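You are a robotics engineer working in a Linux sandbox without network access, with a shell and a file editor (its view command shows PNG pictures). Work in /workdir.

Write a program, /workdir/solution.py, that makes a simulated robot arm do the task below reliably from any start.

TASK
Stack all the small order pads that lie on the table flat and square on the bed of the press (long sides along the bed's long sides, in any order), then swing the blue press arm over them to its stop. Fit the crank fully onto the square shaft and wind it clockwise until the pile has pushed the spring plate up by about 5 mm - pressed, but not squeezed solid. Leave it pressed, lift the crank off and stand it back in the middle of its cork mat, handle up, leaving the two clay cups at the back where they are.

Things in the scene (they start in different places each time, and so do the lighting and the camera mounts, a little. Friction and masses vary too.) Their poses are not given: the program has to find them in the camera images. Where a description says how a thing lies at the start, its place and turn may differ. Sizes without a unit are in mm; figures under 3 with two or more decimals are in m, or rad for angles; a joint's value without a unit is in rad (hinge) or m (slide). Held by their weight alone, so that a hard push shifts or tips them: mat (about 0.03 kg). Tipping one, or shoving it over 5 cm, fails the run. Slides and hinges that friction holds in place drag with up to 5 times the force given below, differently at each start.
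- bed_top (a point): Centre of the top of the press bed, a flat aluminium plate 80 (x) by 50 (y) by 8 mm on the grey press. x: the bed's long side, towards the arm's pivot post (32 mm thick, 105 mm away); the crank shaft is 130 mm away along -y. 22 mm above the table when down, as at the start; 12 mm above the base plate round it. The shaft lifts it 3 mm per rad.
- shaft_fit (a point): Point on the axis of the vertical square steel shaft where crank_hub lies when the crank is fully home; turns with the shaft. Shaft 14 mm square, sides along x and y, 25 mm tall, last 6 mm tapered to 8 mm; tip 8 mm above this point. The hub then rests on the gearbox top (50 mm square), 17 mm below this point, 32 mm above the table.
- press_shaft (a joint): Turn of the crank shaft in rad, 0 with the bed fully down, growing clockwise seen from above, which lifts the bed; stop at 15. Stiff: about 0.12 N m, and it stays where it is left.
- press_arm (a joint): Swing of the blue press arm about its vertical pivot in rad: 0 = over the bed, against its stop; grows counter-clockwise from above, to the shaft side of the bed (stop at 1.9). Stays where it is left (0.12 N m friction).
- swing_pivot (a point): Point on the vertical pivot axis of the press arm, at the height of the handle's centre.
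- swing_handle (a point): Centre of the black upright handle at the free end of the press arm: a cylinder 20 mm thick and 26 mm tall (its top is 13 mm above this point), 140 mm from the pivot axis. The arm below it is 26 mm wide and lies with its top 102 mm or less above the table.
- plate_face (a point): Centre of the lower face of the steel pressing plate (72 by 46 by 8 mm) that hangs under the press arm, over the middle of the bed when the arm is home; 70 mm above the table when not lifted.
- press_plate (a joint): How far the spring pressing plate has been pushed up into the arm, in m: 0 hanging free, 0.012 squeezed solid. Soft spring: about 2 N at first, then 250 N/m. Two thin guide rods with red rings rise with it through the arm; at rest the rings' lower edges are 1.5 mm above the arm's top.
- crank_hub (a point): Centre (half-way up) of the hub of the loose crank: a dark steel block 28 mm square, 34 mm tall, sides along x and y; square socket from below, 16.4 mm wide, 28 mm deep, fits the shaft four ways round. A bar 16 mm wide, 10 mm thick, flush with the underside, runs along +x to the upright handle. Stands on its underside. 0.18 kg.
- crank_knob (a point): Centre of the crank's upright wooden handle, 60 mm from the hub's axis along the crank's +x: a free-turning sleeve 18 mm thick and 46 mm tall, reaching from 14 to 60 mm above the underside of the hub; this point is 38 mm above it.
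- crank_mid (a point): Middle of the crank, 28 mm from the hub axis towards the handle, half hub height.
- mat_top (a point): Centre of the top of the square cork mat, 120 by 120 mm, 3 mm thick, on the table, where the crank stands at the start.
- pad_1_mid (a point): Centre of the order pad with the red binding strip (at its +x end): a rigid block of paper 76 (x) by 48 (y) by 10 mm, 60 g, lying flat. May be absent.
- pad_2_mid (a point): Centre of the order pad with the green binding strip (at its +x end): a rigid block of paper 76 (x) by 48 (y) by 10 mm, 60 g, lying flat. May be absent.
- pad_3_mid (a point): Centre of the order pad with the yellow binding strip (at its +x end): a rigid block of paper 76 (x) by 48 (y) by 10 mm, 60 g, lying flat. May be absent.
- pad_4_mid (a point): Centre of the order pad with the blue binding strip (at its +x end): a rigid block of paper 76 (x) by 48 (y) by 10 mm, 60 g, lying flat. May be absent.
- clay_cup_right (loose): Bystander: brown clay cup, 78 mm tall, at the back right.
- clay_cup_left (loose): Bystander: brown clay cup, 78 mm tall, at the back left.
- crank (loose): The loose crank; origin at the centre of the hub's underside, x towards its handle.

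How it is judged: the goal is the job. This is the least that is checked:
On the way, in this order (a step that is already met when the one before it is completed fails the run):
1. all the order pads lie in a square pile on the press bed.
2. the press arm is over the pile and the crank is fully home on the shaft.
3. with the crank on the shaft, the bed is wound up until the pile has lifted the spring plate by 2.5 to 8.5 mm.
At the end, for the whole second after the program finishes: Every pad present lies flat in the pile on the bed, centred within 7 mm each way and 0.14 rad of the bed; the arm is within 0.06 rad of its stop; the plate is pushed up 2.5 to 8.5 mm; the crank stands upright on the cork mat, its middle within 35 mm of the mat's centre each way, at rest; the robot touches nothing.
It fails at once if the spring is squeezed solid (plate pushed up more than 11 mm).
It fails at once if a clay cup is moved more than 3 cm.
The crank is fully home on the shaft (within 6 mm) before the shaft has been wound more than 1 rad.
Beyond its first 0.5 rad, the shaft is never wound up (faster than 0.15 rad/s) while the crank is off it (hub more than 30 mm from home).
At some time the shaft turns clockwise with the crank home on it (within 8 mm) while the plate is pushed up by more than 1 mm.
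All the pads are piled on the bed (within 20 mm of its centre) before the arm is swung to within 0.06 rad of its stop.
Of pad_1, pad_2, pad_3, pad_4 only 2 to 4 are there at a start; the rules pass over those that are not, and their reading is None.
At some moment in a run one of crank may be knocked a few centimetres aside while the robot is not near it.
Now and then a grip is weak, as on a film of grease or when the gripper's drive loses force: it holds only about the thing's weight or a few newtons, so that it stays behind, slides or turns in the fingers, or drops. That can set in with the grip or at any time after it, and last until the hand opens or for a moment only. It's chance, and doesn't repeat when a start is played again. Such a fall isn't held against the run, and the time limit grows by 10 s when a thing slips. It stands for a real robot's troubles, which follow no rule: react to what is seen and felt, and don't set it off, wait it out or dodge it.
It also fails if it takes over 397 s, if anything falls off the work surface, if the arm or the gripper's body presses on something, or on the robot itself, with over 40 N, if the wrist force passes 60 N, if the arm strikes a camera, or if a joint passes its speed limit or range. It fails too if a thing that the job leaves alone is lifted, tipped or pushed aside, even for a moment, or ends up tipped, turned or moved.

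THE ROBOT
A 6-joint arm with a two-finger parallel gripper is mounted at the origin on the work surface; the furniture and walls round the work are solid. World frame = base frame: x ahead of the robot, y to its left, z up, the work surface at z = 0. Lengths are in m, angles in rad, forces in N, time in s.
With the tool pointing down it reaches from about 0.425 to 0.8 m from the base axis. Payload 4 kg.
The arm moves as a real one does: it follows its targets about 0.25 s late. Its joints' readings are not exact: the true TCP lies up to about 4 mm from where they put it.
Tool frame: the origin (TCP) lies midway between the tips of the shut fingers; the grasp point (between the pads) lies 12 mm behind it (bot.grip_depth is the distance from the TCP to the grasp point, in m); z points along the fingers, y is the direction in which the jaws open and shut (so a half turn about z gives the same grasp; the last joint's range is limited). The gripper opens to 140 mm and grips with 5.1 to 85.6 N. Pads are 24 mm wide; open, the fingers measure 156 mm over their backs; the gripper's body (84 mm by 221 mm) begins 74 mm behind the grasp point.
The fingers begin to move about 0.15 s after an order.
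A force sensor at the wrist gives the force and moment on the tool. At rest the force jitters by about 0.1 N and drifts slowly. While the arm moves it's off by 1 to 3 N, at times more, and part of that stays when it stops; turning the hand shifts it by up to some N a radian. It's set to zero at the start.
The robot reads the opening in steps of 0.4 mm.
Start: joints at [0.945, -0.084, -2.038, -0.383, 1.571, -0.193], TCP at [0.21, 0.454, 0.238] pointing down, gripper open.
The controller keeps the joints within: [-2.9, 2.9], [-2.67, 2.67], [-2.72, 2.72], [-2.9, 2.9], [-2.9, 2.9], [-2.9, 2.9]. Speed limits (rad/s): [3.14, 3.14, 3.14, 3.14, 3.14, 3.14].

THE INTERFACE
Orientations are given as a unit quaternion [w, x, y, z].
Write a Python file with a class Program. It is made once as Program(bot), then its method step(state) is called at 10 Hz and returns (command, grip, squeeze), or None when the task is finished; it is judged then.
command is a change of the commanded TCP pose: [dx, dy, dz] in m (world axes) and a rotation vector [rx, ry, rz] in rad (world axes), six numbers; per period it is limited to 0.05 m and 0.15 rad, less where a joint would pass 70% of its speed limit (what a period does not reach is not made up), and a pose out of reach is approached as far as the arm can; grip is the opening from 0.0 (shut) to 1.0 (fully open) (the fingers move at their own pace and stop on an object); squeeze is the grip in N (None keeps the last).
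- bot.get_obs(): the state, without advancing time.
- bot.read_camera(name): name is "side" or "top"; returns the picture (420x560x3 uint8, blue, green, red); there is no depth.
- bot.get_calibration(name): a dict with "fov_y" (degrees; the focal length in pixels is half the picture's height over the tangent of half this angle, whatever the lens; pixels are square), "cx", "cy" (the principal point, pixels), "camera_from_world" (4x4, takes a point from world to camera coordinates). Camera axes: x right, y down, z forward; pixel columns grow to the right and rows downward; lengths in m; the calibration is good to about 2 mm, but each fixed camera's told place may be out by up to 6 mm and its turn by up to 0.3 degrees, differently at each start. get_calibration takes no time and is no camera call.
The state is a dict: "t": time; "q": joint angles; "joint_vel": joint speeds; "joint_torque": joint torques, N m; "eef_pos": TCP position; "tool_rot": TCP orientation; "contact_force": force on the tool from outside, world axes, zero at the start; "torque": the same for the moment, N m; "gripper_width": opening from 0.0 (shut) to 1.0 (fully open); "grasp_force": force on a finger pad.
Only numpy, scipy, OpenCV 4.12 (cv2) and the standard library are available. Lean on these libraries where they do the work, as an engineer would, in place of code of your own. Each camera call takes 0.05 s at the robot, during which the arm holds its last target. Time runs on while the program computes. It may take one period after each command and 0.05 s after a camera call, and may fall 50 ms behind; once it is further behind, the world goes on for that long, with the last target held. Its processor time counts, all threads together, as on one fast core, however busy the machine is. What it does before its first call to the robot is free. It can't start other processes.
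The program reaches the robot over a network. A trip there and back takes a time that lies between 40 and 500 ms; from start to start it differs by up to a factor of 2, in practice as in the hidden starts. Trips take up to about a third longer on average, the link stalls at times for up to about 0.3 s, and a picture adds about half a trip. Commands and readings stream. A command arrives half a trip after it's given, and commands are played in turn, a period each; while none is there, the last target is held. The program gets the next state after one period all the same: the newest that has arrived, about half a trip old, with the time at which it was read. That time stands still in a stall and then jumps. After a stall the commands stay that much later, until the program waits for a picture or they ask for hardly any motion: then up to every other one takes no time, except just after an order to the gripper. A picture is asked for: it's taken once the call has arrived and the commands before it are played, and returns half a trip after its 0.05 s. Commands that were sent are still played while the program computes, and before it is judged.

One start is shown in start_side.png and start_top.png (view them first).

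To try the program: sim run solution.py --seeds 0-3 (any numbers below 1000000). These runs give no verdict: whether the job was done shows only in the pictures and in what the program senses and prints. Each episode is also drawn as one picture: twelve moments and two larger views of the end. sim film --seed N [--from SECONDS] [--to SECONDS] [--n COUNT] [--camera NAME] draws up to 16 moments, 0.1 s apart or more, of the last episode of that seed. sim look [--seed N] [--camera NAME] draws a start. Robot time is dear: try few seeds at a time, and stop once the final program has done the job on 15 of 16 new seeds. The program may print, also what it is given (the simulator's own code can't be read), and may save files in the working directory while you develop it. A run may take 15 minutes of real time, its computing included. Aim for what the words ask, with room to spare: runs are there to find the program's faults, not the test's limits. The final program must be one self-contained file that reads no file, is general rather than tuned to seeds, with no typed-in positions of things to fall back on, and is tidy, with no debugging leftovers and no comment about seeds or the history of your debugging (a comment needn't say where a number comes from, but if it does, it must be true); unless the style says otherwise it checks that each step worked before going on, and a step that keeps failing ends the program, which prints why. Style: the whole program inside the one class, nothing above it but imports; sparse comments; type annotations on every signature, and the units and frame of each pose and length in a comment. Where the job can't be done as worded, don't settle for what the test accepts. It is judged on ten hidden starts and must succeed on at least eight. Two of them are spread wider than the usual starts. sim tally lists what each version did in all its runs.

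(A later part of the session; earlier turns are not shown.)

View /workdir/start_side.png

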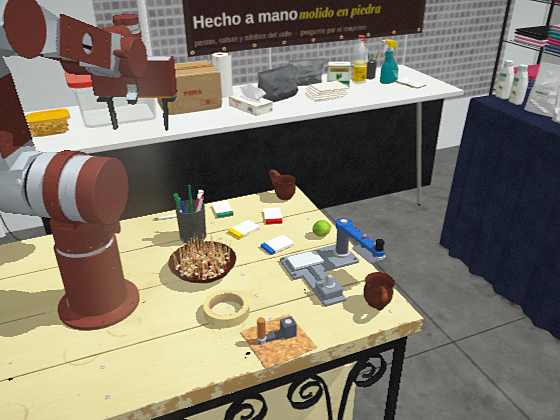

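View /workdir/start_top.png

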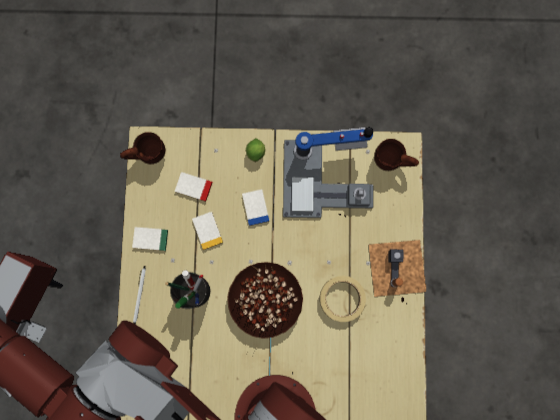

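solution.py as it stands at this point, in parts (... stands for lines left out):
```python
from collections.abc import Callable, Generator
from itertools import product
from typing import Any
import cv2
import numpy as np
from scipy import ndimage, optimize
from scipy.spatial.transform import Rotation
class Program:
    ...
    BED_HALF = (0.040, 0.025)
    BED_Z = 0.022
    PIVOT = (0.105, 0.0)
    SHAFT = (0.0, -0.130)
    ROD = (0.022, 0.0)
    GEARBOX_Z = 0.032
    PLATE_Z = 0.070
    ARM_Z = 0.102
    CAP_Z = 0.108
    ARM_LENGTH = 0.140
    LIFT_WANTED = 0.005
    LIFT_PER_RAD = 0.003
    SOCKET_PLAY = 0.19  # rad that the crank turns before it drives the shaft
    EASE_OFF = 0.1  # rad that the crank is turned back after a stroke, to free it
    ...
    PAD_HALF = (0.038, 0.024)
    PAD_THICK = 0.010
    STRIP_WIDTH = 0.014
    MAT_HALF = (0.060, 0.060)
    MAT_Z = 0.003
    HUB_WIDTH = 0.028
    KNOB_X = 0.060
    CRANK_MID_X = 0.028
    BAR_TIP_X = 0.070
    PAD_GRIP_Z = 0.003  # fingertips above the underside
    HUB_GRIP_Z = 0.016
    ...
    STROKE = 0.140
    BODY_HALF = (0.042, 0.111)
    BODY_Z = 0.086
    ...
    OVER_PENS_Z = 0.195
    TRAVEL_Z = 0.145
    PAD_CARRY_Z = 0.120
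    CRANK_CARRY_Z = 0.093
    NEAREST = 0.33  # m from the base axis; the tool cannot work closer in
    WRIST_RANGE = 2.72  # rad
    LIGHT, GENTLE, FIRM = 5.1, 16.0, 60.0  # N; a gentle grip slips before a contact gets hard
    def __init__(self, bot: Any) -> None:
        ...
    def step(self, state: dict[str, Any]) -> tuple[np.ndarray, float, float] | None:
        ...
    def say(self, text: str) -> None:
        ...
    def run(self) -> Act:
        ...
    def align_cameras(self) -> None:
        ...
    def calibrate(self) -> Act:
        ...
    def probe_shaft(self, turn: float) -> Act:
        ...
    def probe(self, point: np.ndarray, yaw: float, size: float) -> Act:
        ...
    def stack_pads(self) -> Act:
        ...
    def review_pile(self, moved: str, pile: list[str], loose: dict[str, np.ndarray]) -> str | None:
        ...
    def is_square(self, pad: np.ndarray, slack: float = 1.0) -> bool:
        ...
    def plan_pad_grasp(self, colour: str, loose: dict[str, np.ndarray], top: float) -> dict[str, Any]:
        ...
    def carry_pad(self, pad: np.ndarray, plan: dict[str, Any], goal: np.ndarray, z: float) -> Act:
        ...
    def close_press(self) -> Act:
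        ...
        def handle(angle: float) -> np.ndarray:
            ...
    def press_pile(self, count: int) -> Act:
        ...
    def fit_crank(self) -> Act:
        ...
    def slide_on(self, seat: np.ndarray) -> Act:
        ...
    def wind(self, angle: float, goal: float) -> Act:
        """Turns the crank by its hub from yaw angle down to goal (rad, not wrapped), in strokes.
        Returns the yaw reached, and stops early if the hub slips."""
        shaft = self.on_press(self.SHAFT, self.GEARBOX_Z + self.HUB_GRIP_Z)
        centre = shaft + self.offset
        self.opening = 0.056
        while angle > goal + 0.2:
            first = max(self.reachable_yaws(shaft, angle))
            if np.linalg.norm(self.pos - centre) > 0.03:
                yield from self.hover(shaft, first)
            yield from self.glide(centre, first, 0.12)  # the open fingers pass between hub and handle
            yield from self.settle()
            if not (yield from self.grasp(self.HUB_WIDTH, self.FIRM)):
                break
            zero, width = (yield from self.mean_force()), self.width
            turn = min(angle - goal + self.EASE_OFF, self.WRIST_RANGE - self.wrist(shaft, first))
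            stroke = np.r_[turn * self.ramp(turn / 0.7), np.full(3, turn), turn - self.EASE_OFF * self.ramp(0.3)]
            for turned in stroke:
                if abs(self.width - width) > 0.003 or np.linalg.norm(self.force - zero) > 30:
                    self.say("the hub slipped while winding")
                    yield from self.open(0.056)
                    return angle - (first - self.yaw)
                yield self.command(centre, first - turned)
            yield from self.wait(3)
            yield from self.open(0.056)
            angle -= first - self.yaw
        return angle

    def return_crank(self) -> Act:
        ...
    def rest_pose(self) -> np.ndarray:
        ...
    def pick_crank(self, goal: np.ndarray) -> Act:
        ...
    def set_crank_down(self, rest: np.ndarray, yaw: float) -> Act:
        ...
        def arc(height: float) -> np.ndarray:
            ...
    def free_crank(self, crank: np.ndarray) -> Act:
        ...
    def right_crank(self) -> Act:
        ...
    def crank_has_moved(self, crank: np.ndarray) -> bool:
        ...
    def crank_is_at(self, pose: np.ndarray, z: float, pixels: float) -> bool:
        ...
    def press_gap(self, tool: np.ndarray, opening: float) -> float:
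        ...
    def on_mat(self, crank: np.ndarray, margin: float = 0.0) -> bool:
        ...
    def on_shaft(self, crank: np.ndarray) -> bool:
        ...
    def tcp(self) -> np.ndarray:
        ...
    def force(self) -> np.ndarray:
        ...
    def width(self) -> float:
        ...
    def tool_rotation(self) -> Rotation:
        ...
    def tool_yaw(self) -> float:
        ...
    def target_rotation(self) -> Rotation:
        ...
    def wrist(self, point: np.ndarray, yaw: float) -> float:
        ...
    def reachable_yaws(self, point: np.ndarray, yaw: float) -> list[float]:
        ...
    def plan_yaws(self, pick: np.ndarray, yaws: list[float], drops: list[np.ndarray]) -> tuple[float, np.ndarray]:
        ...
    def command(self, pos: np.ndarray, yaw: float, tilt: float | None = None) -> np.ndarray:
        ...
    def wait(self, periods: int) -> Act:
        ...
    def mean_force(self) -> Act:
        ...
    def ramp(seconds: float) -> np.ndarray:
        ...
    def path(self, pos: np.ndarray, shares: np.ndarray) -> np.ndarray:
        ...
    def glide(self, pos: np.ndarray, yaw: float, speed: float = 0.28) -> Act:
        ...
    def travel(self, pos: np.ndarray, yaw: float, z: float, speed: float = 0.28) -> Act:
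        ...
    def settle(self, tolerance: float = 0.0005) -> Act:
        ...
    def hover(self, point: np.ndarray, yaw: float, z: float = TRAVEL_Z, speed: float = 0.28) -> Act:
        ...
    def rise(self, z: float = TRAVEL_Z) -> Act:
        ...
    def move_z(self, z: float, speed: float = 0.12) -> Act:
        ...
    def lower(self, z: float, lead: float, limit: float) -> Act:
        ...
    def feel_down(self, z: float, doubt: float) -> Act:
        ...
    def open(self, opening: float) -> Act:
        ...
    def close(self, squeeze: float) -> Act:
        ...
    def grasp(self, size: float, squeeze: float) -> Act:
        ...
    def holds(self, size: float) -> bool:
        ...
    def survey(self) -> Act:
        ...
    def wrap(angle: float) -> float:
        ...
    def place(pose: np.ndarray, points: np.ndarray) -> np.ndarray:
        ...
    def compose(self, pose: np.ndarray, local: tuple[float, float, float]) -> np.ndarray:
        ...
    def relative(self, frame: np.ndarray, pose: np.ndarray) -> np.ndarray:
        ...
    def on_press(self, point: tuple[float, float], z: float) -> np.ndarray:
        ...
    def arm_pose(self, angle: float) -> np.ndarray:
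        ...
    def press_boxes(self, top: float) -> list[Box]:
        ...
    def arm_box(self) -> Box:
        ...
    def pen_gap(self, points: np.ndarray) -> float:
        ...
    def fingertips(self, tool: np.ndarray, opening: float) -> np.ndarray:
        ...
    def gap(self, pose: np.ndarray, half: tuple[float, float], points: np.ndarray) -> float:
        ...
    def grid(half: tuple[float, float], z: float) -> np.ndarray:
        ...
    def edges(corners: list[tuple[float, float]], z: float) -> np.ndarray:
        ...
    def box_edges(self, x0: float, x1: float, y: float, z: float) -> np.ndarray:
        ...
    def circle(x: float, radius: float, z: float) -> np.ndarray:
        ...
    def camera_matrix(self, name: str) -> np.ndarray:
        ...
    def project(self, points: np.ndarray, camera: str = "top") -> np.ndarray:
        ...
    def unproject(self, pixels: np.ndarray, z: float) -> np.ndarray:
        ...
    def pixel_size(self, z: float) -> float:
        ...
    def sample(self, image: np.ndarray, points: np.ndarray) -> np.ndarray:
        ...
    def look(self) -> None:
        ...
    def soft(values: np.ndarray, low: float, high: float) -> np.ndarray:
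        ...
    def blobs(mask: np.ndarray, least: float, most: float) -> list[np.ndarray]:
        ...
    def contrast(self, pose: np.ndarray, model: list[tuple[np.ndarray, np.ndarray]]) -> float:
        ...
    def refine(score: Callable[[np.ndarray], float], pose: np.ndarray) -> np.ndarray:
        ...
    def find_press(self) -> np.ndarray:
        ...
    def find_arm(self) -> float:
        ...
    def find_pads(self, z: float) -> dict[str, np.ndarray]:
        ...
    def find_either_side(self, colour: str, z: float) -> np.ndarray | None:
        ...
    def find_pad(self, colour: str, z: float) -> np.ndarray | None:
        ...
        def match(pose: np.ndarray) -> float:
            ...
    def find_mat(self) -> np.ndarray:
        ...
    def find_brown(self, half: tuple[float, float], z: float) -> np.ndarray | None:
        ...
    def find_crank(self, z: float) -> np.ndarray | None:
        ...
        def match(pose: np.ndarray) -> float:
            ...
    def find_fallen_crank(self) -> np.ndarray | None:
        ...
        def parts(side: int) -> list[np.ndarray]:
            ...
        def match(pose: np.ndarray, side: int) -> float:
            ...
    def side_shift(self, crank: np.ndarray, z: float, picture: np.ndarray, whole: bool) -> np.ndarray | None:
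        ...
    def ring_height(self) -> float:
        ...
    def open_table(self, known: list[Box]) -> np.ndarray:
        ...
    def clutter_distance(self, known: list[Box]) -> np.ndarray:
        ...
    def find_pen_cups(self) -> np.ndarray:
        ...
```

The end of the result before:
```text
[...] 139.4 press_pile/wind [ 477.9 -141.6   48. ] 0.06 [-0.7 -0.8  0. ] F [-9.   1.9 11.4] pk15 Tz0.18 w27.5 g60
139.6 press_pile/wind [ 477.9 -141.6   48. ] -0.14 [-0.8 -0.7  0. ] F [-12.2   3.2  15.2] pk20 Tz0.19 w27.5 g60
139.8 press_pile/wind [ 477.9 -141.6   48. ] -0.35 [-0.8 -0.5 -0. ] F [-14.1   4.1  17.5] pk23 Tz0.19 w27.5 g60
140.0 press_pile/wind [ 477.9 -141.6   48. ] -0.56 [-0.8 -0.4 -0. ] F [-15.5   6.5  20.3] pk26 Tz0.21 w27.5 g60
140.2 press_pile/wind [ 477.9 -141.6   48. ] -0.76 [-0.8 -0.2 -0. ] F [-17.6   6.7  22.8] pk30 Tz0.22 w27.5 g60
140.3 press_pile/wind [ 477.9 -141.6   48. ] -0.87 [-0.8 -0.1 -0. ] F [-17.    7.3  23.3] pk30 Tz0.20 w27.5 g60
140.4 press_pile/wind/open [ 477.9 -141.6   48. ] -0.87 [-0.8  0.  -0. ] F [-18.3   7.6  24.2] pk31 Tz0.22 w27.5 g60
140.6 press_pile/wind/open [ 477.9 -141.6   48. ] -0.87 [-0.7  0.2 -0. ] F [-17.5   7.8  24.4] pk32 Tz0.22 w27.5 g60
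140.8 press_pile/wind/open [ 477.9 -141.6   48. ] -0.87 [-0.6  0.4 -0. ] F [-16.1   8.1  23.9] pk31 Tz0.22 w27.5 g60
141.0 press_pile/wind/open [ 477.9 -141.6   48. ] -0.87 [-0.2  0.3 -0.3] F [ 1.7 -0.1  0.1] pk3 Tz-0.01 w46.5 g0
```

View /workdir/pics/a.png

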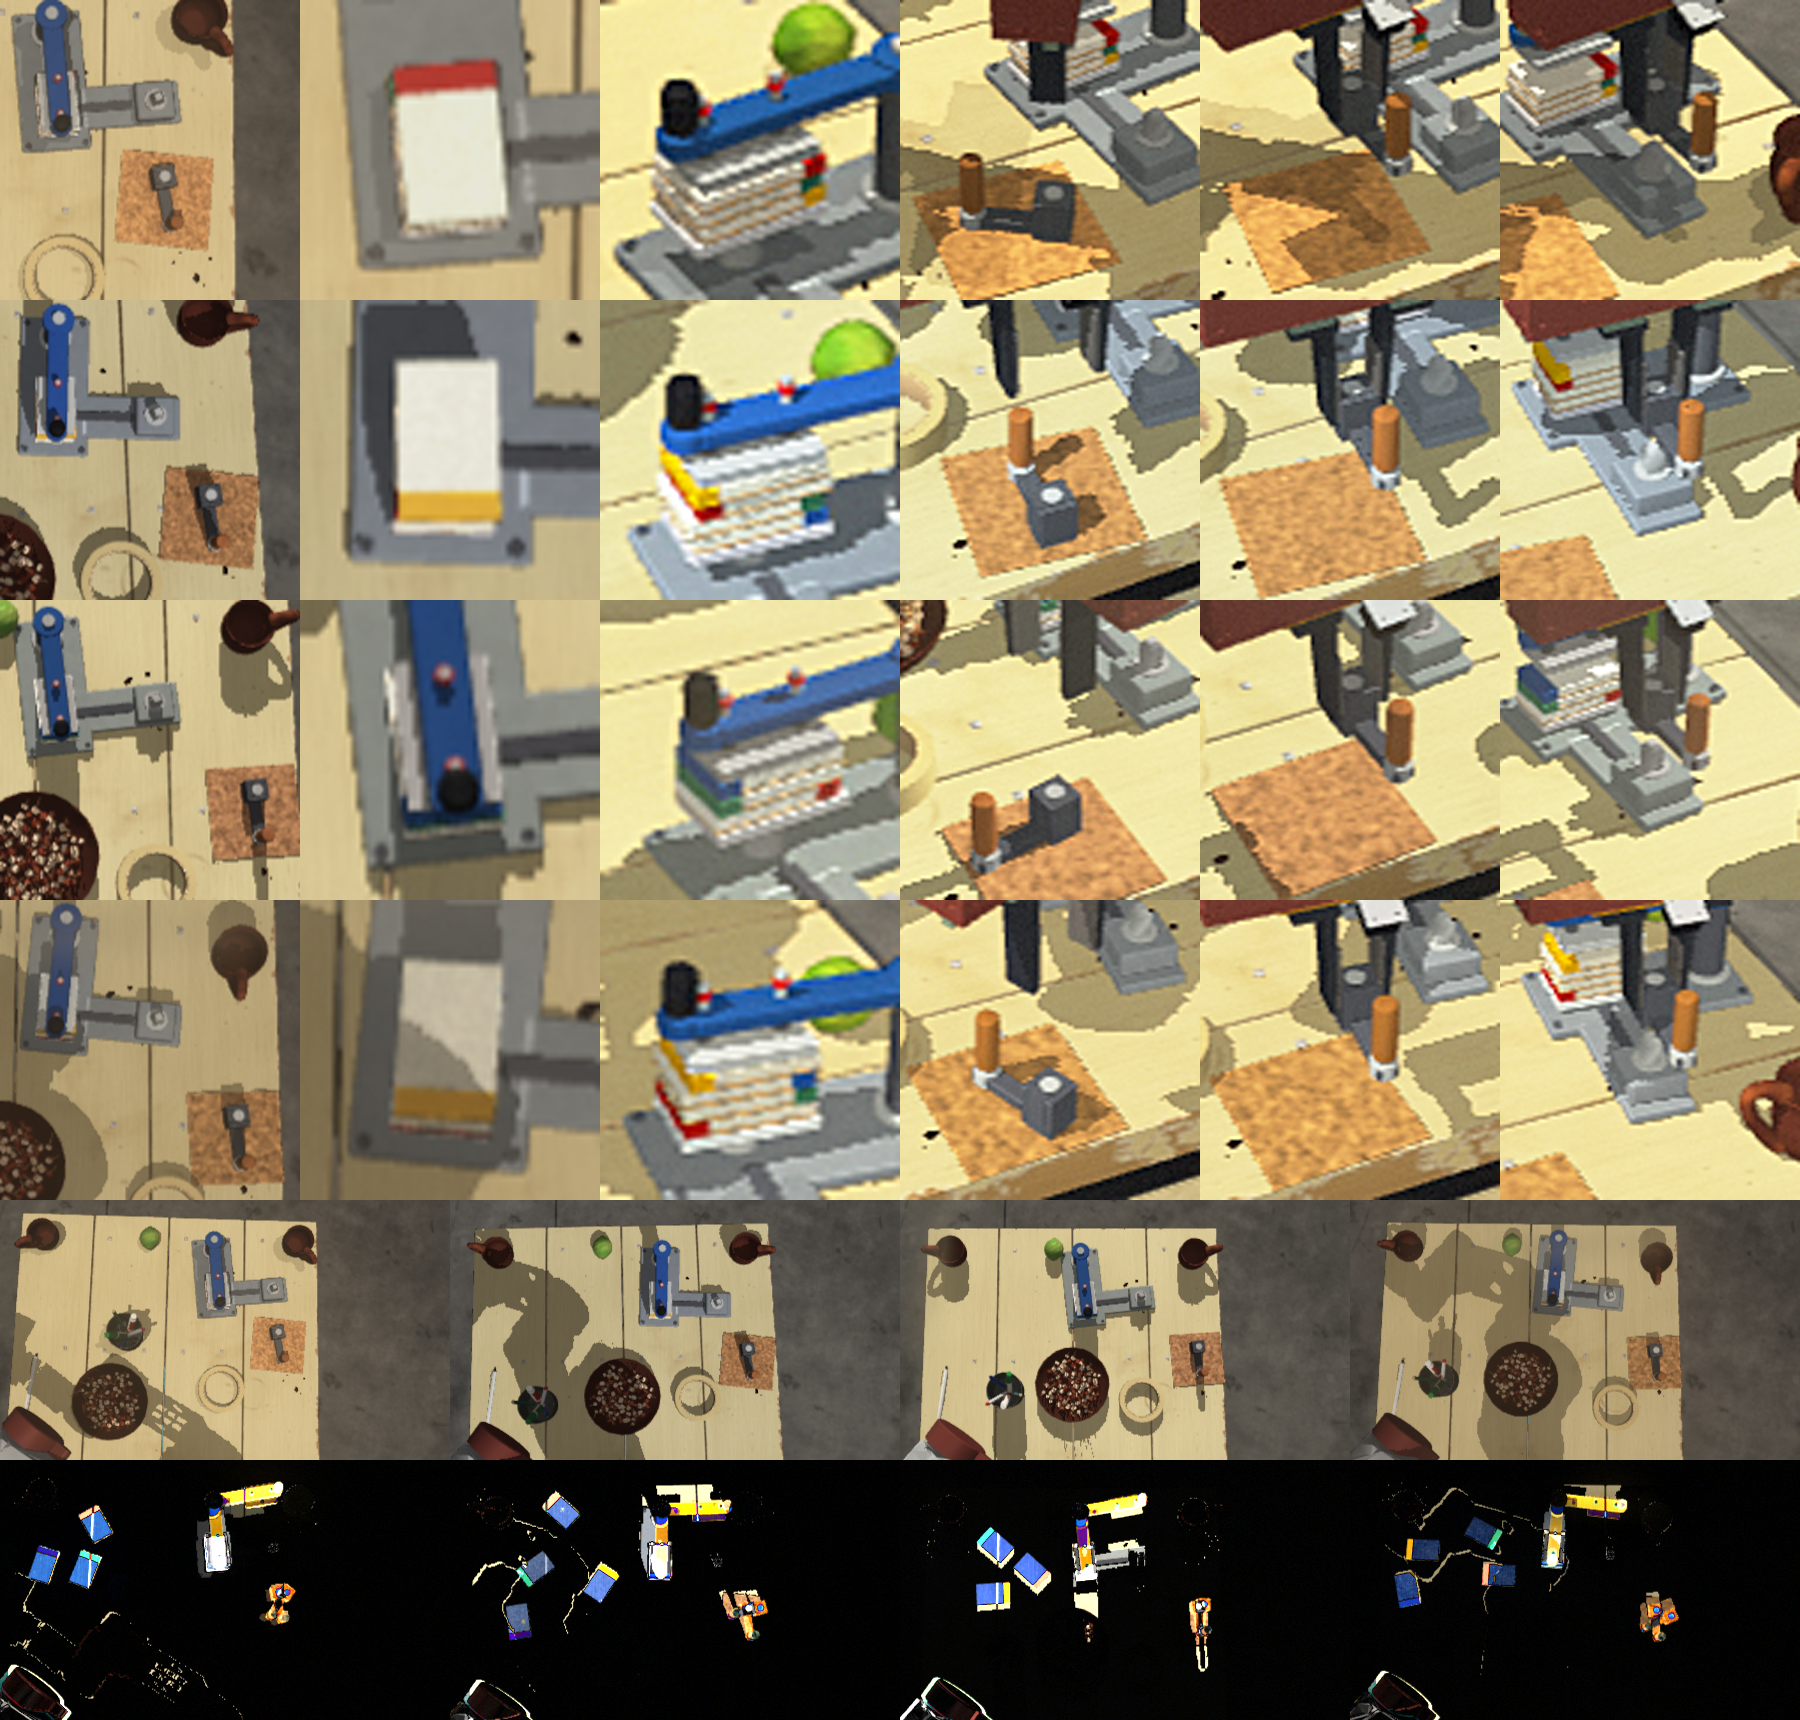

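```bash
cd /workdir; sed -i 's/the hub slipped while winding/the hub slipped or bound while winding/; s/stops early if the hub slips\./stops early if the hub slips or binds./' solution.py; sed -n 1,560p solution.py; awk 'length>120{print FILENAME": "FNR": "length}' solution.py; wc -l solution.py
```

```text
from collections.abc import Callable, Generator
from itertools import product
from typing import Any

import cv2
import numpy as np
from scipy import ndimage, optimize
from scipy.spatial.transform import Rotation


class Program:
    """Piles the pads on the press, closes it, winds it with the crank and puts the crank back.

    Lengths are in m, angles in rad, forces in N. A pose is (x, y, yaw) on the table, z is up.
    Frames: "seen" is the world as the top camera reports it, "robot" is the world as the joints
    report it (seen + self.offset, found by touch), "press" has its origin under the bed's centre.
    The tool points down; its yaw is that of its x axis, so the jaws close along yaw + pi/2.
    """

    Act = Generator[np.ndarray, None, Any]  # yields one command a period
    Box = tuple[np.ndarray, tuple[float, float], float]  # pose (seen frame), half sizes, height; m

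    # Press frame, m; heights are above the table.
    BED_HALF = (0.040, 0.025)
    BED_Z = 0.022
    PIVOT = (0.105, 0.0)
    SHAFT = (0.0, -0.130)
    ROD = (0.022, 0.0)
    GEARBOX_Z = 0.032
    PLATE_Z = 0.070
    ARM_Z = 0.102
    CAP_Z = 0.108
    ARM_LENGTH = 0.140
    LIFT_WANTED = 0.005
    LIFT_PER_RAD = 0.003
    SOCKET_PLAY = 0.19  # rad that the crank turns before it drives the shaft
    EASE_OFF = 0.1  # rad that the crank is turned back after a stroke, to free it

    # The thing's own frame, m.
    PAD_HALF = (0.038, 0.024)
    PAD_THICK = 0.010
    STRIP_WIDTH = 0.014
    MAT_HALF = (0.060, 0.060)
    MAT_Z = 0.003
    HUB_WIDTH = 0.028
    KNOB_X = 0.060
    CRANK_MID_X = 0.028
    BAR_TIP_X = 0.070
    PAD_GRIP_Z = 0.003  # fingertips above the underside
    HUB_GRIP_Z = 0.016

    # Tool frame, m.
    STROKE = 0.140
    BODY_HALF = (0.042, 0.111)
    BODY_Z = 0.086

    # Fingertip heights above the table, m.
    OVER_PENS_Z = 0.195
    TRAVEL_Z = 0.145
    PAD_CARRY_Z = 0.120
    CRANK_CARRY_Z = 0.093

    NEAREST = 0.33  # m from the base axis; the tool cannot work closer in
    WRIST_RANGE = 2.72  # rad
    LIGHT, GENTLE, FIRM = 5.1, 16.0, 60.0  # N; a gentle grip slips before a contact gets hard

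    def __init__(self, bot: Any) -> None:
        self.bot = bot
        self.cameras = {name: self.camera_matrix(name) for name in ("top", "side")}
        self.state: dict[str, Any] = {}
        self.pos = np.zeros(3)  # commanded TCP, robot frame, m
        self.yaw = 0.0  # commanded tool yaw, rad, not wrapped
        self.tilt = 0.0  # commanded lean of the body towards the tool's +x, rad
        self.opening = self.STROKE  # m
        self.squeeze = self.GENTLE
        self.offset = np.zeros(3)  # robot frame minus seen frame, m
        self.side_bias = np.zeros(2)  # the side camera's disagreement with the top one, pixels
        self.felt_along = np.array([0.0, 1.0, 0.0])  # direction of the last probe, robot frame
        self.doubted = np.zeros(3)  # a crank pose that the side camera disputed, seen frame
        self.job = self.run()

    def step(self, state: dict[str, Any]) -> tuple[np.ndarray, float, float] | None:
        self.state = state
        try:
            return next(self.job), self.opening / self.STROKE, self.squeeze
        except StopIteration:
            return None
        except RuntimeError as why:
            self.say(f"giving up: {why}")
            return None

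    def say(self, text: str) -> None:
        print(f"[{self.state['t']:5.1f} s] {text}")

    # ---------------------------------------------------------------- the job

    def run(self) -> Act:
        self.pos, self.yaw = self.tcp.copy(), self.tool_yaw()
        self.park = (self.pos.copy(), self.yaw)  # robot frame; the arm hides nothing from here
        self.wrist_bias = self.state["q"][5] + self.yaw - np.arctan2(self.pos[1], self.pos[0])
        self.look()
        self.press = self.find_press()  # pose, seen frame
        self.mat = self.find_mat()  # pose, seen frame
        self.pen_cups = self.find_pen_cups()
        self.align_cameras()
        yield from self.calibrate()
        count = yield from self.stack_pads()
        yield from self.close_press()
        yield from self.probe_shaft(np.pi / 2)
        yield from self.press_pile(count)
        yield from self.return_crank()
        self.say("done")

    def align_cameras(self) -> None:
        """Measures self.side_bias on the crank, if the last look shows it standing on its mat."""
        crank = self.find_crank(self.MAT_Z)
        if crank is not None and self.on_mat(crank):
            shift = self.side_shift(crank, self.MAT_Z, self.pictures["side"], whole=True)
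            self.side_bias = self.side_bias if shift is None else shift

    def calibrate(self) -> Act:
        """Measures self.offset by feeling the pivot cap, the shaft and the gearbox top."""
        yaw = self.press[2] + self.find_arm()
        yield from self.probe(self.on_press(self.PIVOT, self.CAP_Z - 0.014), yaw, 0.040)
        yield from self.rise()
        yield from self.probe_shaft(0.0)
        yield from self.open(0.032)
        yield from self.move_z(self.GEARBOX_Z + 0.006)
        touch = yield from self.lower(self.GEARBOX_Z - 0.007, lead=0.0008, limit=3.0)
        if touch is None:
            raise RuntimeError("the gearbox top was not felt")
        self.offset[2] = self.tcp[2] - self.GEARBOX_Z
        self.say(f"camera to robot offset {np.round(self.offset * 1000, 1)} mm")

    def probe_shaft(self, turn: float) -> Act:
        """turn: tool yaw in the press frame, rad."""
        point = self.on_press(self.SHAFT, self.GEARBOX_Z + 0.010)
        yield from self.probe(point, self.press[2] + turn, 0.014)

    def probe(self, point: np.ndarray, yaw: float, size: float) -> Act:
        """Centres the jaws on a fixed part, size m thick, at point (seen frame, m) and
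        corrects self.offset along them."""
        yaw = self.reachable_yaws(point, yaw)[0]
        across = np.array([-np.sin(yaw), np.cos(yaw), 0.0])
        self.opening = size + 0.044
        yield from self.hover(point, yaw)
        yield from self.move_z(point[2])
        zero = yield from self.mean_force()
        yield from self.close(self.LIGHT)
        for _ in range(6):
            push = ((yield from self.mean_force()) - zero) @ across
            slack = max(self.width - size, 0.0) / 2
            if self.width < size / 2:
                break
            bend = (self.tcp - self.pos) @ across
            if slack < 0.0005 and abs(bend) < 0.001:
                free = np.cross(self.felt_along, (0, 0, 1))  # keeps what the last probe found
                self.offset += free * ((self.tcp - point - self.offset) @ across) / (free @ across)
                self.felt_along = across
                yield from self.open(size + 0.020)
                return
            shift = bend + np.sign(push) * slack
            yield from self.glide(self.pos + shift * across, self.yaw, 0.03)
            yield from self.wait(8)
        raise RuntimeError("the press was not felt where it was seen")

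    def stack_pads(self) -> Act:
        """Returns the number of pads piled."""
        loose = self.find_pads(self.PAD_THICK)  # colour -> last known pose, seen frame
        if len(loose) < 2:
            raise RuntimeError("fewer than two pads were found")
        homes = dict(loose)
        pile: list[str] = []
        stray = None
        for _ in range(len(homes) + 8):
            top = self.BED_Z + self.PAD_THICK * len(pile)
            plans = {c: self.plan_pad_grasp(c, loose, top) for c in ([stray] if stray else loose)}
            colour = min(plans, key=lambda c: plans[c]["cost"])
            away = np.hypot(*(loose[colour] - self.press)[:2])
            if pile and 0.012 < away < 0.060:
                # It fell on the pile: clear it off, so that the pad under it can be checked.
                yield from self.carry_pad(loose[colour], plans[colour], homes[colour], 0.0)
            else:
                yield from self.carry_pad(loose[colour], plans[colour], self.press, top)
            yield from self.survey()
            stray = self.review_pile(colour, pile, loose)
            if not loose:
                return len(pile)
        raise RuntimeError("the pads would not stay in a square pile")

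    def review_pile(self, moved: str, pile: list[str], loose: dict[str, np.ndarray]) -> str | None:
        """Updates pile and loose (poses, seen frame); returns the pad to deal with next, if any."""
        top = self.BED_Z + self.PAD_THICK * len(pile)
        loose.update({c: pose for c, pose in self.find_pads(self.PAD_THICK).items() if c not in pile})
        pose = self.find_either_side(moved, top + self.PAD_THICK)
        if pose is None:
            raise RuntimeError(f"the {moved} pad is lost from sight")
        x, y, yaw = self.relative(self.press, pose)
        self.say(f"{moved} pad is ({x * 1000:.1f}, {y * 1000:.1f}) mm, {self.wrap(2 * yaw) / 2:.2f} rad off the bed")
        if self.is_square(pose):
            pile.append(moved)
            del loose[moved]
            return None
        if self.gap(self.press, self.BED_HALF, pose[None]) > 0:
            lower = self.find_either_side(moved, self.PAD_THICK)
            pose = pose if lower is None else lower
        loose[moved] = pose
        if pile and np.hypot(x, y) > 0.080:
            under = self.find_pad(pile[-1], top)
            if under is not None and not self.is_square(under, slack=1.25):
                moved = pile.pop()
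                loose[moved] = under
        return moved

    def is_square(self, pad: np.ndarray, slack: float = 1.0) -> bool:
        """pad: pose, seen frame."""
        x, y, yaw = self.relative(self.press, pad)
        return max(abs(x), abs(y)) < 0.004 * slack and abs(np.sin(yaw)) < 0.08 * slack

    def plan_pad_grasp(self, colour: str, loose: dict[str, np.ndarray], top: float) -> dict[str, Any]:
        """The grasp that best clears everything. loose: poses, seen frame; top: pile height, m.

        In the result "grip" is the tool's pose in the pad's frame and "z" its height, m."""
        pad = loose[colour]
        boxes = [(pose, self.PAD_HALF, self.PAD_THICK) for c, pose in loose.items() if c != colour]
        boxes += self.press_boxes(top)
        base = max([z for pose, half, z in boxes if self.gap(pose, half, pad[None]) < 0], default=0.0)
        sheet = self.place(pad, self.grid(self.PAD_HALF, 0))
        flat = (np.hypot(*(pad - self.press)[:2]) < 0.012
                or all(self.gap(pose, half, sheet) > 0 for pose, half, _ in boxes))
        clutter = self.clutter_distance([(pad, self.PAD_HALF, self.PAD_THICK), *boxes])
        arm, arm_half, _ = self.arm_box()
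        bracket = self.grid((0.020, 0.020), 0) - (0.058, 0, 0)  # on the gripper's body, tool frame
        body = np.vstack([self.grid(self.BODY_HALF, 0), bracket])
        grips = [(x, 0, 0) for x in (0, -0.01, 0.01, -0.02, 0.02)]
        grips += [(0, y, np.pi / 2) for y in (0, -0.008, 0.008)]
        plans = []
        for grip, room in product(grips, (0.009, 0.006)):
            size = 2 * self.PAD_HALF[0 if grip[2] else 1]
            tool = self.compose(pad, grip)
            fingers = self.fingertips(tool, size + 2 * room)
            gaps = [(self.gap(pose, half, fingers), z) for pose, half, z in boxes if z > base]
            floor = max([z for gap, z in gaps if gap < 0.003], default=base)
            finger_gap = min([gap for gap, _ in gaps] + [self.pen_gap(fingers)]
                             + [self.sample(clutter, fingers + (0, 0, z)).min() for z in (0.005, 0.05)])
            at_bed = self.pen_gap(self.place(self.compose(self.press, grip), self.grid(self.BODY_HALF, 0)))
            for yaw in self.reachable_yaws(tool, tool[2]):
                outline = self.place(np.array([*tool[:2], yaw]), body)
                body_gap = min(self.pen_gap(outline), at_bed)
                if floor + self.BODY_Z < self.CAP_Z + 0.006:
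                    body_gap = min(body_gap, self.gap(arm, arm_half, outline) + 0.008)
                cost = (8 * (floor - base) + 4 * max(0.008 - finger_gap, 0) + 4 * max(0.020 - body_gap, 0)
                        + 0.4 * np.hypot(*grip[:2]) + 0.006 * grip[2] - 2 * room + 0.001 * abs(yaw))
                plans.append({"cost": cost, "grip": grip, "yaw": yaw, "size": size, "room": room,
                              "z": floor + self.PAD_GRIP_Z, "flat": flat})
        return min(plans, key=lambda plan: plan["cost"])

    def carry_pad(self, pad: np.ndarray, plan: dict[str, Any], goal: np.ndarray, z: float) -> Act:
        """Moves a pad from pose pad to pose goal (seen frame) on a surface z m high."""
        pick = self.compose(pad, plan["grip"])
        drops = [self.compose(goal + (0, 0, turn), plan["grip"]) for turn in (0, np.pi)]
        pick_yaw, drop = self.plan_yaws(pick, [plan["yaw"]], drops)
        self.opening = plan["size"] + 2 * plan["room"]
        yield from self.hover(pick, pick_yaw)
        if plan["flat"]:
            yield from self.move_z(plan["z"])
        else:
            yield from self.feel_down(plan["z"], 0.012)
        if not (yield from self.grasp(plan["size"], self.GENTLE)):
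            self.say("the pad was not gripped")
            return
        yield from self.rise(self.PAD_CARRY_Z)
        yield from self.hover(drop, drop[2], self.PAD_CARRY_Z, speed=0.2)
        z += self.PAD_GRIP_Z + 0.001
        if plan["grip"][2] and goal is self.press:
            z = max(z, self.CAP_Z + 0.005 - self.BODY_Z)  # the body reaches over the pivot cap
        if self.holds(plan["size"]):
            yield from self.move_z(z + 0.008)
        if self.holds(plan["size"]):
            yield from self.lower(z, lead=0.003, limit=5.0)
        else:
            self.say("the pad slipped out")
        yield from self.open(plan["size"] + 0.014)

    def close_press(self) -> Act:
        """Swings the arm to its stop by its handle."""
        def handle(angle: float) -> np.ndarray:
            """Grip point, seen frame, m."""
            return self.place(self.arm_pose(angle), np.array([self.ARM_LENGTH, 0, self.ARM_Z + 0.008]))

        for attempt in range(5):
            angle = self.find_arm()
            self.say(f"press arm at {angle:.3f} rad")
            if angle < 0.03:
                return
            if attempt == 4:
                break
            end = -0.018 - 0.01 * attempt
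            yaw = min(self.reachable_yaws(handle(angle), self.press[2] + angle),
                      key=lambda y: abs(self.wrist(handle(0), y - angle)))
            self.opening = 0.044
            yield from self.hover(handle(angle), yaw)
            yield from self.move_z(handle(angle)[2])
            if (yield from self.grasp(0.020, self.LIGHT + 2)):
                zero = yield from self.mean_force()
                for a in angle + (end - angle) * self.ramp((angle - end) / 0.45):
                    if np.linalg.norm(self.force - zero) > 25:
                        break
                    wrist = self.wrist(handle(a), yaw + a - angle)
                    excess = wrist - np.clip(wrist, -self.WRIST_RANGE, self.WRIST_RANGE)
                    yield self.command(handle(a) + self.offset, yaw + a - angle + excess)
                yield from self.wait(9)
                yield from self.open(0.044)
            yield from self.survey()
        raise RuntimeError("the press arm would not reach its stop")

    def press_pile(self, count: int) -> Act:
        """Fits the crank and winds until the pile of count pads has lifted the plate."""
        rise = self.PLATE_Z + self.LIFT_WANTED - self.BED_Z - count * self.PAD_THICK
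        ring = self.ring_height()
        angle = yield from self.fit_crank()  # crank yaw, rad; from here on not wrapped
        goal = angle - rise / self.LIFT_PER_RAD - self.SOCKET_PLAY + self.EASE_OFF
        for _ in range(6):
            angle = yield from self.wind(angle, goal)
            yield from self.survey()
            crank = self.find_crank(self.GEARBOX_Z)
            if crank is None or not self.on_shaft(crank):
                raise RuntimeError("the crank came off the shaft")
            angle += self.wrap(crank[2] - angle)
            if angle < goal + 0.3:
                lift = self.LIFT_WANTED + (goal - angle) * self.LIFT_PER_RAD
                seen = self.ring_height() - ring
                self.say(f"plate lifted {lift * 1000:.1f} mm by the turns, {seen * 1000:.1f} mm by its ring")
                if abs(seen - lift) > 0.004:
                    raise RuntimeError("the plate did not rise as the turns say it should")
                return
        raise RuntimeError("the shaft could not be wound far enough")

    def fit_crank(self) -> Act:
        """Ends with the crank home on the shaft and the fingers open round its hub.
        Returns the crank's yaw, rad."""
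        shaft = self.on_press(self.SHAFT, self.GEARBOX_Z)
        seat = np.array([*shaft[:2], self.press[2] - np.pi / 2])  # handle towards the side camera
        stage = np.array([*self.rest_pose()[:2], seat[2]])
        for attempt in range(7):
            if attempt:
                yield from self.survey()
            self.align_cameras()
            yaw = yield from self.pick_crank(seat)
            if yaw is None:
                continue
            for pose in (stage, seat):
                yield from self.hover(pose, yaw, self.CRANK_CARRY_Z, speed=0.12)
                hang = self.CRANK_CARRY_Z - self.HUB_GRIP_Z
                if not (self.holds(self.HUB_WIDTH) and self.crank_is_at(pose, hang, 3.0)):
                    self.say("the crank has slipped in the fingers")
                    break
            else:
                if (yield from self.slide_on(seat)):
                    self.say("crank is home on the shaft")
                    yield from self.open(0.056)
                    return seat[2]
                self.say("the crank did not go on")
                yield from self.move_z(self.CRANK_CARRY_Z, speed=0.04)
            rest = self.rest_pose()
            yield from self.set_crank_down(rest, yaw + self.wrap(rest[2] - seat[2]))
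        raise RuntimeError("the crank could not be fitted")

    def slide_on(self, seat: np.ndarray) -> Act:
        """Lowers the held crank over the shaft to pose seat (seen frame), giving way to the
        taper; True once it is seen to be home."""
        home = self.GEARBOX_Z + self.HUB_GRIP_Z
        yield from self.move_z(home + 0.028, speed=0.05)
        for _ in range(6):
            touch = yield from self.lower(home - 0.002, lead=0.002, limit=7.0)
            if self.crank_is_at(seat, self.GEARBOX_Z, 2.2):
                return True
            if touch is None or not self.holds(self.HUB_WIDTH):
                break
            aside = 0.001 * touch[:2] / max(np.linalg.norm(touch[:2]), 1.0)
            yield from self.glide(self.pos + (*aside, 0.0005), self.yaw, 0.02)
            yield from self.settle()
        return False

    def wind(self, angle: float, goal: float) -> Act:
        """Turns the crank by its hub from yaw angle down to goal (rad, not wrapped), in strokes.
        Returns the yaw reached, and stops early if the hub slips or binds."""
        shaft = self.on_press(self.SHAFT, self.GEARBOX_Z + self.HUB_GRIP_Z)
        centre = shaft + self.offset
        self.opening = 0.056
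        while angle > goal + 0.2:
            first = max(self.reachable_yaws(shaft, angle))
            if np.linalg.norm(self.pos - centre) > 0.03:
                yield from self.hover(shaft, first)
            yield from self.glide(centre, first, 0.12)  # the open fingers pass between hub and handle
            yield from self.settle()
            if not (yield from self.grasp(self.HUB_WIDTH, self.FIRM)):
                break
            zero, width = (yield from self.mean_force()), self.width
            turn = min(angle - goal + self.EASE_OFF, self.WRIST_RANGE - self.wrist(shaft, first))
            stroke = np.r_[turn * self.ramp(turn / 0.7), np.full(3, turn), turn - self.EASE_OFF * self.ramp(0.3)]
            for turned in stroke:
                if abs(self.width - width) > 0.003 or np.linalg.norm(self.force - zero) > 30:
                    self.say("the hub slipped or bound while winding")
                    yield from self.open(0.056)
                    return angle - (first - self.yaw)
                yield self.command(centre, first - turned)
            yield from self.wait(3)
            yield from self.open(0.056)
            angle -= first - self.yaw
        return angle

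    def return_crank(self) -> Act:
        for attempt in range(7):
            self.mat, crank = self.find_mat(), self.find_crank(self.MAT_Z)
            if attempt and crank is not None:
                error = self.relative(self.mat, self.compose(crank, (self.CRANK_MID_X, 0, 0)))[:2]
                self.say(f"crank is {np.round(error * 1000)} mm off the mat's centre")
                if np.abs(error).max() < 0.015:
                    return
            if attempt == 6:
                break
            rest = self.rest_pose()
            yaw = yield from self.pick_crank(rest)
            if yaw is not None:
                yield from self.set_crank_down(rest, yaw)
            yield from self.survey()
        raise RuntimeError("the crank could not be stood on its mat")

    def rest_pose(self) -> np.ndarray:
        """The crank's pose (seen frame) when centred on the mat, clear of the wrist's limits."""
        yaw = np.arctan2(-self.mat[1], -self.mat[0]) + np.pi / 4
        return self.compose(np.array([*self.mat[:2], yaw]), (-self.CRANK_MID_X, 0, 0))

    def pick_crank(self, goal: np.ndarray) -> Act:
        """Lifts the crank from where the last look shows it. Returns the tool yaw (rad) that
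        gives it the pose goal (seen frame), or None if another look is needed."""
        crank, z = self.find_crank(self.GEARBOX_Z), self.GEARBOX_Z
        fitted = crank is not None and self.on_shaft(crank)
        if fitted:
            crank[:2] = self.on_press(self.SHAFT, z)[:2]
        else:
            crank, z = self.find_crank(self.MAT_Z), self.MAT_Z
        if crank is None:
            yield from self.right_crank()
            return None
        if not fitted and self.press_gap(crank, 0.052) < 0.003:
            yield from self.free_crank(crank)
            return None
        yaw, drop = self.plan_yaws(crank, self.reachable_yaws(crank, crank[2]), [goal])
        self.opening = 0.052
        yield from self.hover(crank, yaw)
        if not fitted and self.crank_has_moved(crank):
            self.say("the crank has moved")
            return None
        if fitted or self.on_mat(crank, margin=0.020):
            yield from self.move_z(z + self.HUB_GRIP_Z)
        else:
            yield from self.feel_down(z + self.HUB_GRIP_Z, 0.014)
        if not (yield from self.grasp(self.HUB_WIDTH, self.GENTLE)):
            self.say("the crank was not gripped")
            return None
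        yield from self.move_z(self.CRANK_CARRY_Z, speed=0.03 if fitted else 0.08)
        if not self.holds(self.HUB_WIDTH):
            self.say("the crank slipped out")
            return None
        return drop[2]

    def set_crank_down(self, rest: np.ndarray, yaw: float) -> Act:
        """rest: the crank's pose, seen frame; yaw: the tool's, rad.

        The hub comes down on an arc round the place of the bar's tip, so that a crank
        that has sagged in the fingers lands on that tip and is rolled level."""
        def arc(height: float) -> np.ndarray:
            """TCP (robot frame, m) with the fingertips height m above the mat."""
            pads = self.bot.grip_depth
            ahead = self.BAR_TIP_X - np.sqrt(max(radius**2 - (height + pads) ** 2, 0))
            return self.place(rest, np.array([ahead, 0, self.MAT_Z + height])) + self.offset

        radius = np.hypot(self.BAR_TIP_X, self.HUB_GRIP_Z + self.bot.grip_depth)
        top = radius - self.bot.grip_depth - 0.003
        if self.holds(self.HUB_WIDTH):
            yield from self.hover(arc(top) - self.offset, yaw, self.CRANK_CARRY_Z, speed=0.12)
            yield from self.move_z(self.MAT_Z + top, speed=0.04)
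        if not self.holds(self.HUB_WIDTH):
            self.say("the crank slipped out")
            return
        zero = yield from self.mean_force()
        for share in self.ramp(3.0):
            if np.linalg.norm(self.force - zero) > 15 or not self.holds(self.HUB_WIDTH):
                break
            yield self.command(arc(top + share * (self.HUB_GRIP_Z + 0.003 - top)), yaw)
        else:
            yield from self.settle()
            yield from self.lower(self.MAT_Z + self.HUB_GRIP_Z - 0.002, lead=0.002, limit=5.0)
        yield from self.open(0.052)

    def free_crank(self, crank: np.ndarray) -> Act:
        """Brings a crank (pose, seen frame) that stands against the press back to the mat."""
        self.say("the crank stands against the press")
        # Tool pose in the crank's frame, thickness and fingertip height, m: hub lengthwise, or bar.
        grips = (((0, 0, np.pi / 2), self.HUB_WIDTH, self.HUB_GRIP_Z), ((0.032, 0, 0), 0.016, 0.002))
        grip, size, z = max(grips, key=lambda g: min(self.press_gap(self.compose(crank, g[0]), g[1] + 0.016), 0.005))
        pick, z = self.compose(crank, grip), z + self.MAT_Z
        rest = self.compose(self.rest_pose(), grip)
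        yaw, drop = self.plan_yaws(pick, self.reachable_yaws(pick, pick[2]), [rest, rest + (0, 0, np.pi / 4)])
        self.opening = size + 0.016
        yield from self.hover(pick, yaw)
        yield from self.feel_down(z, 0.038 - z)
        if (yield from self.grasp(size, self.GENTLE)):
            yield from self.move_z(self.CRANK_CARRY_Z, speed=0.06)
            yield from self.hover(drop, drop[2], self.CRANK_CARRY_Z, speed=0.12)
        if self.holds(size):
            yield from self.move_z(z + 0.020, speed=0.06)
            yield from self.lower(z - 0.001, lead=0.003, limit=6.0)
        yield from self.open(size + 0.016)

    def right_crank(self) -> Act:
        """Takes a crank that lies on its side by the hub, rolls it most of the way up over
        the mat and lets it settle on its underside."""
        fallen = self.find_fallen_crank()
        if fallen is None:
            raise RuntimeError("the crank is seen neither upright nor on its side")
        self.say("the crank lies on its side")
        pick = self.compose(fallen, (-0.027, 0, 0))
        yaw = min(self.reachable_yaws(pick, pick[2]), key=lambda y: abs(self.wrap(y - pick[2])))
        self.opening = 0.048
        yield from self.hover(pick, yaw)
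        yield from self.feel_down(self.MAT_Z + 0.005, 0.030)
        if not (yield from self.grasp(self.HUB_WIDTH, 2 * self.GENTLE)):
            return
        yield from self.rise(self.CRANK_CARRY_Z)
        turned = abs(self.wrap(yaw - pick[2])) > 1  # the body's bracket would hit the table if tilted
        yield from self.hover(self.mat, np.pi / 2 if turned else -np.pi / 2, self.CRANK_CARRY_Z, speed=0.12)
        tilt = 0.0 if turned else 1.2
        for share in self.ramp(tilt / 0.4):
            yield self.command(self.pos, self.yaw, tilt * share)
        z = self.MAT_Z + 0.027 * np.sin(tilt) + 0.005 * np.cos(tilt)
        yield from self.move_z(z + 0.012, speed=0.05)
        yield from self.lower(z - 0.002, lead=0.0015, limit=4.0)
        yield from self.open(0.050)
        yield from self.wait(5)
        yield from self.glide(self.pos + 0.05 * np.array([0, -np.sin(tilt), np.cos(tilt)]), self.yaw, 0.06)
        yield from self.rise()
        for share in self.ramp(tilt / 0.4):
            yield self.command(self.pos, self.yaw, tilt * (1 - share))

    def crank_has_moved(self, crank: np.ndarray) -> bool:
        """Whether the side camera shows the crank gone from its pose (seen frame) at the last look.
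        A pose that a second look has confirmed is trusted."""
        before = self.side_shift(crank, self.MAT_Z, self.pictures["side"], whole=True)
        if before is None or np.hypot(*(crank - self.doubted)[:2]) < 0.002:
            return False
        now = self.side_shift(crank, self.MAT_Z, self.bot.read_camera("side"), whole=True)
        if now is not None and np.linalg.norm(now - before) < 1.5:
            return False
        self.doubted = crank
        return True

    def crank_is_at(self, pose: np.ndarray, z: float, pixels: float) -> bool:
solution.py: 984: 125
solution.py: 1096: 122
1129 solution.py
```

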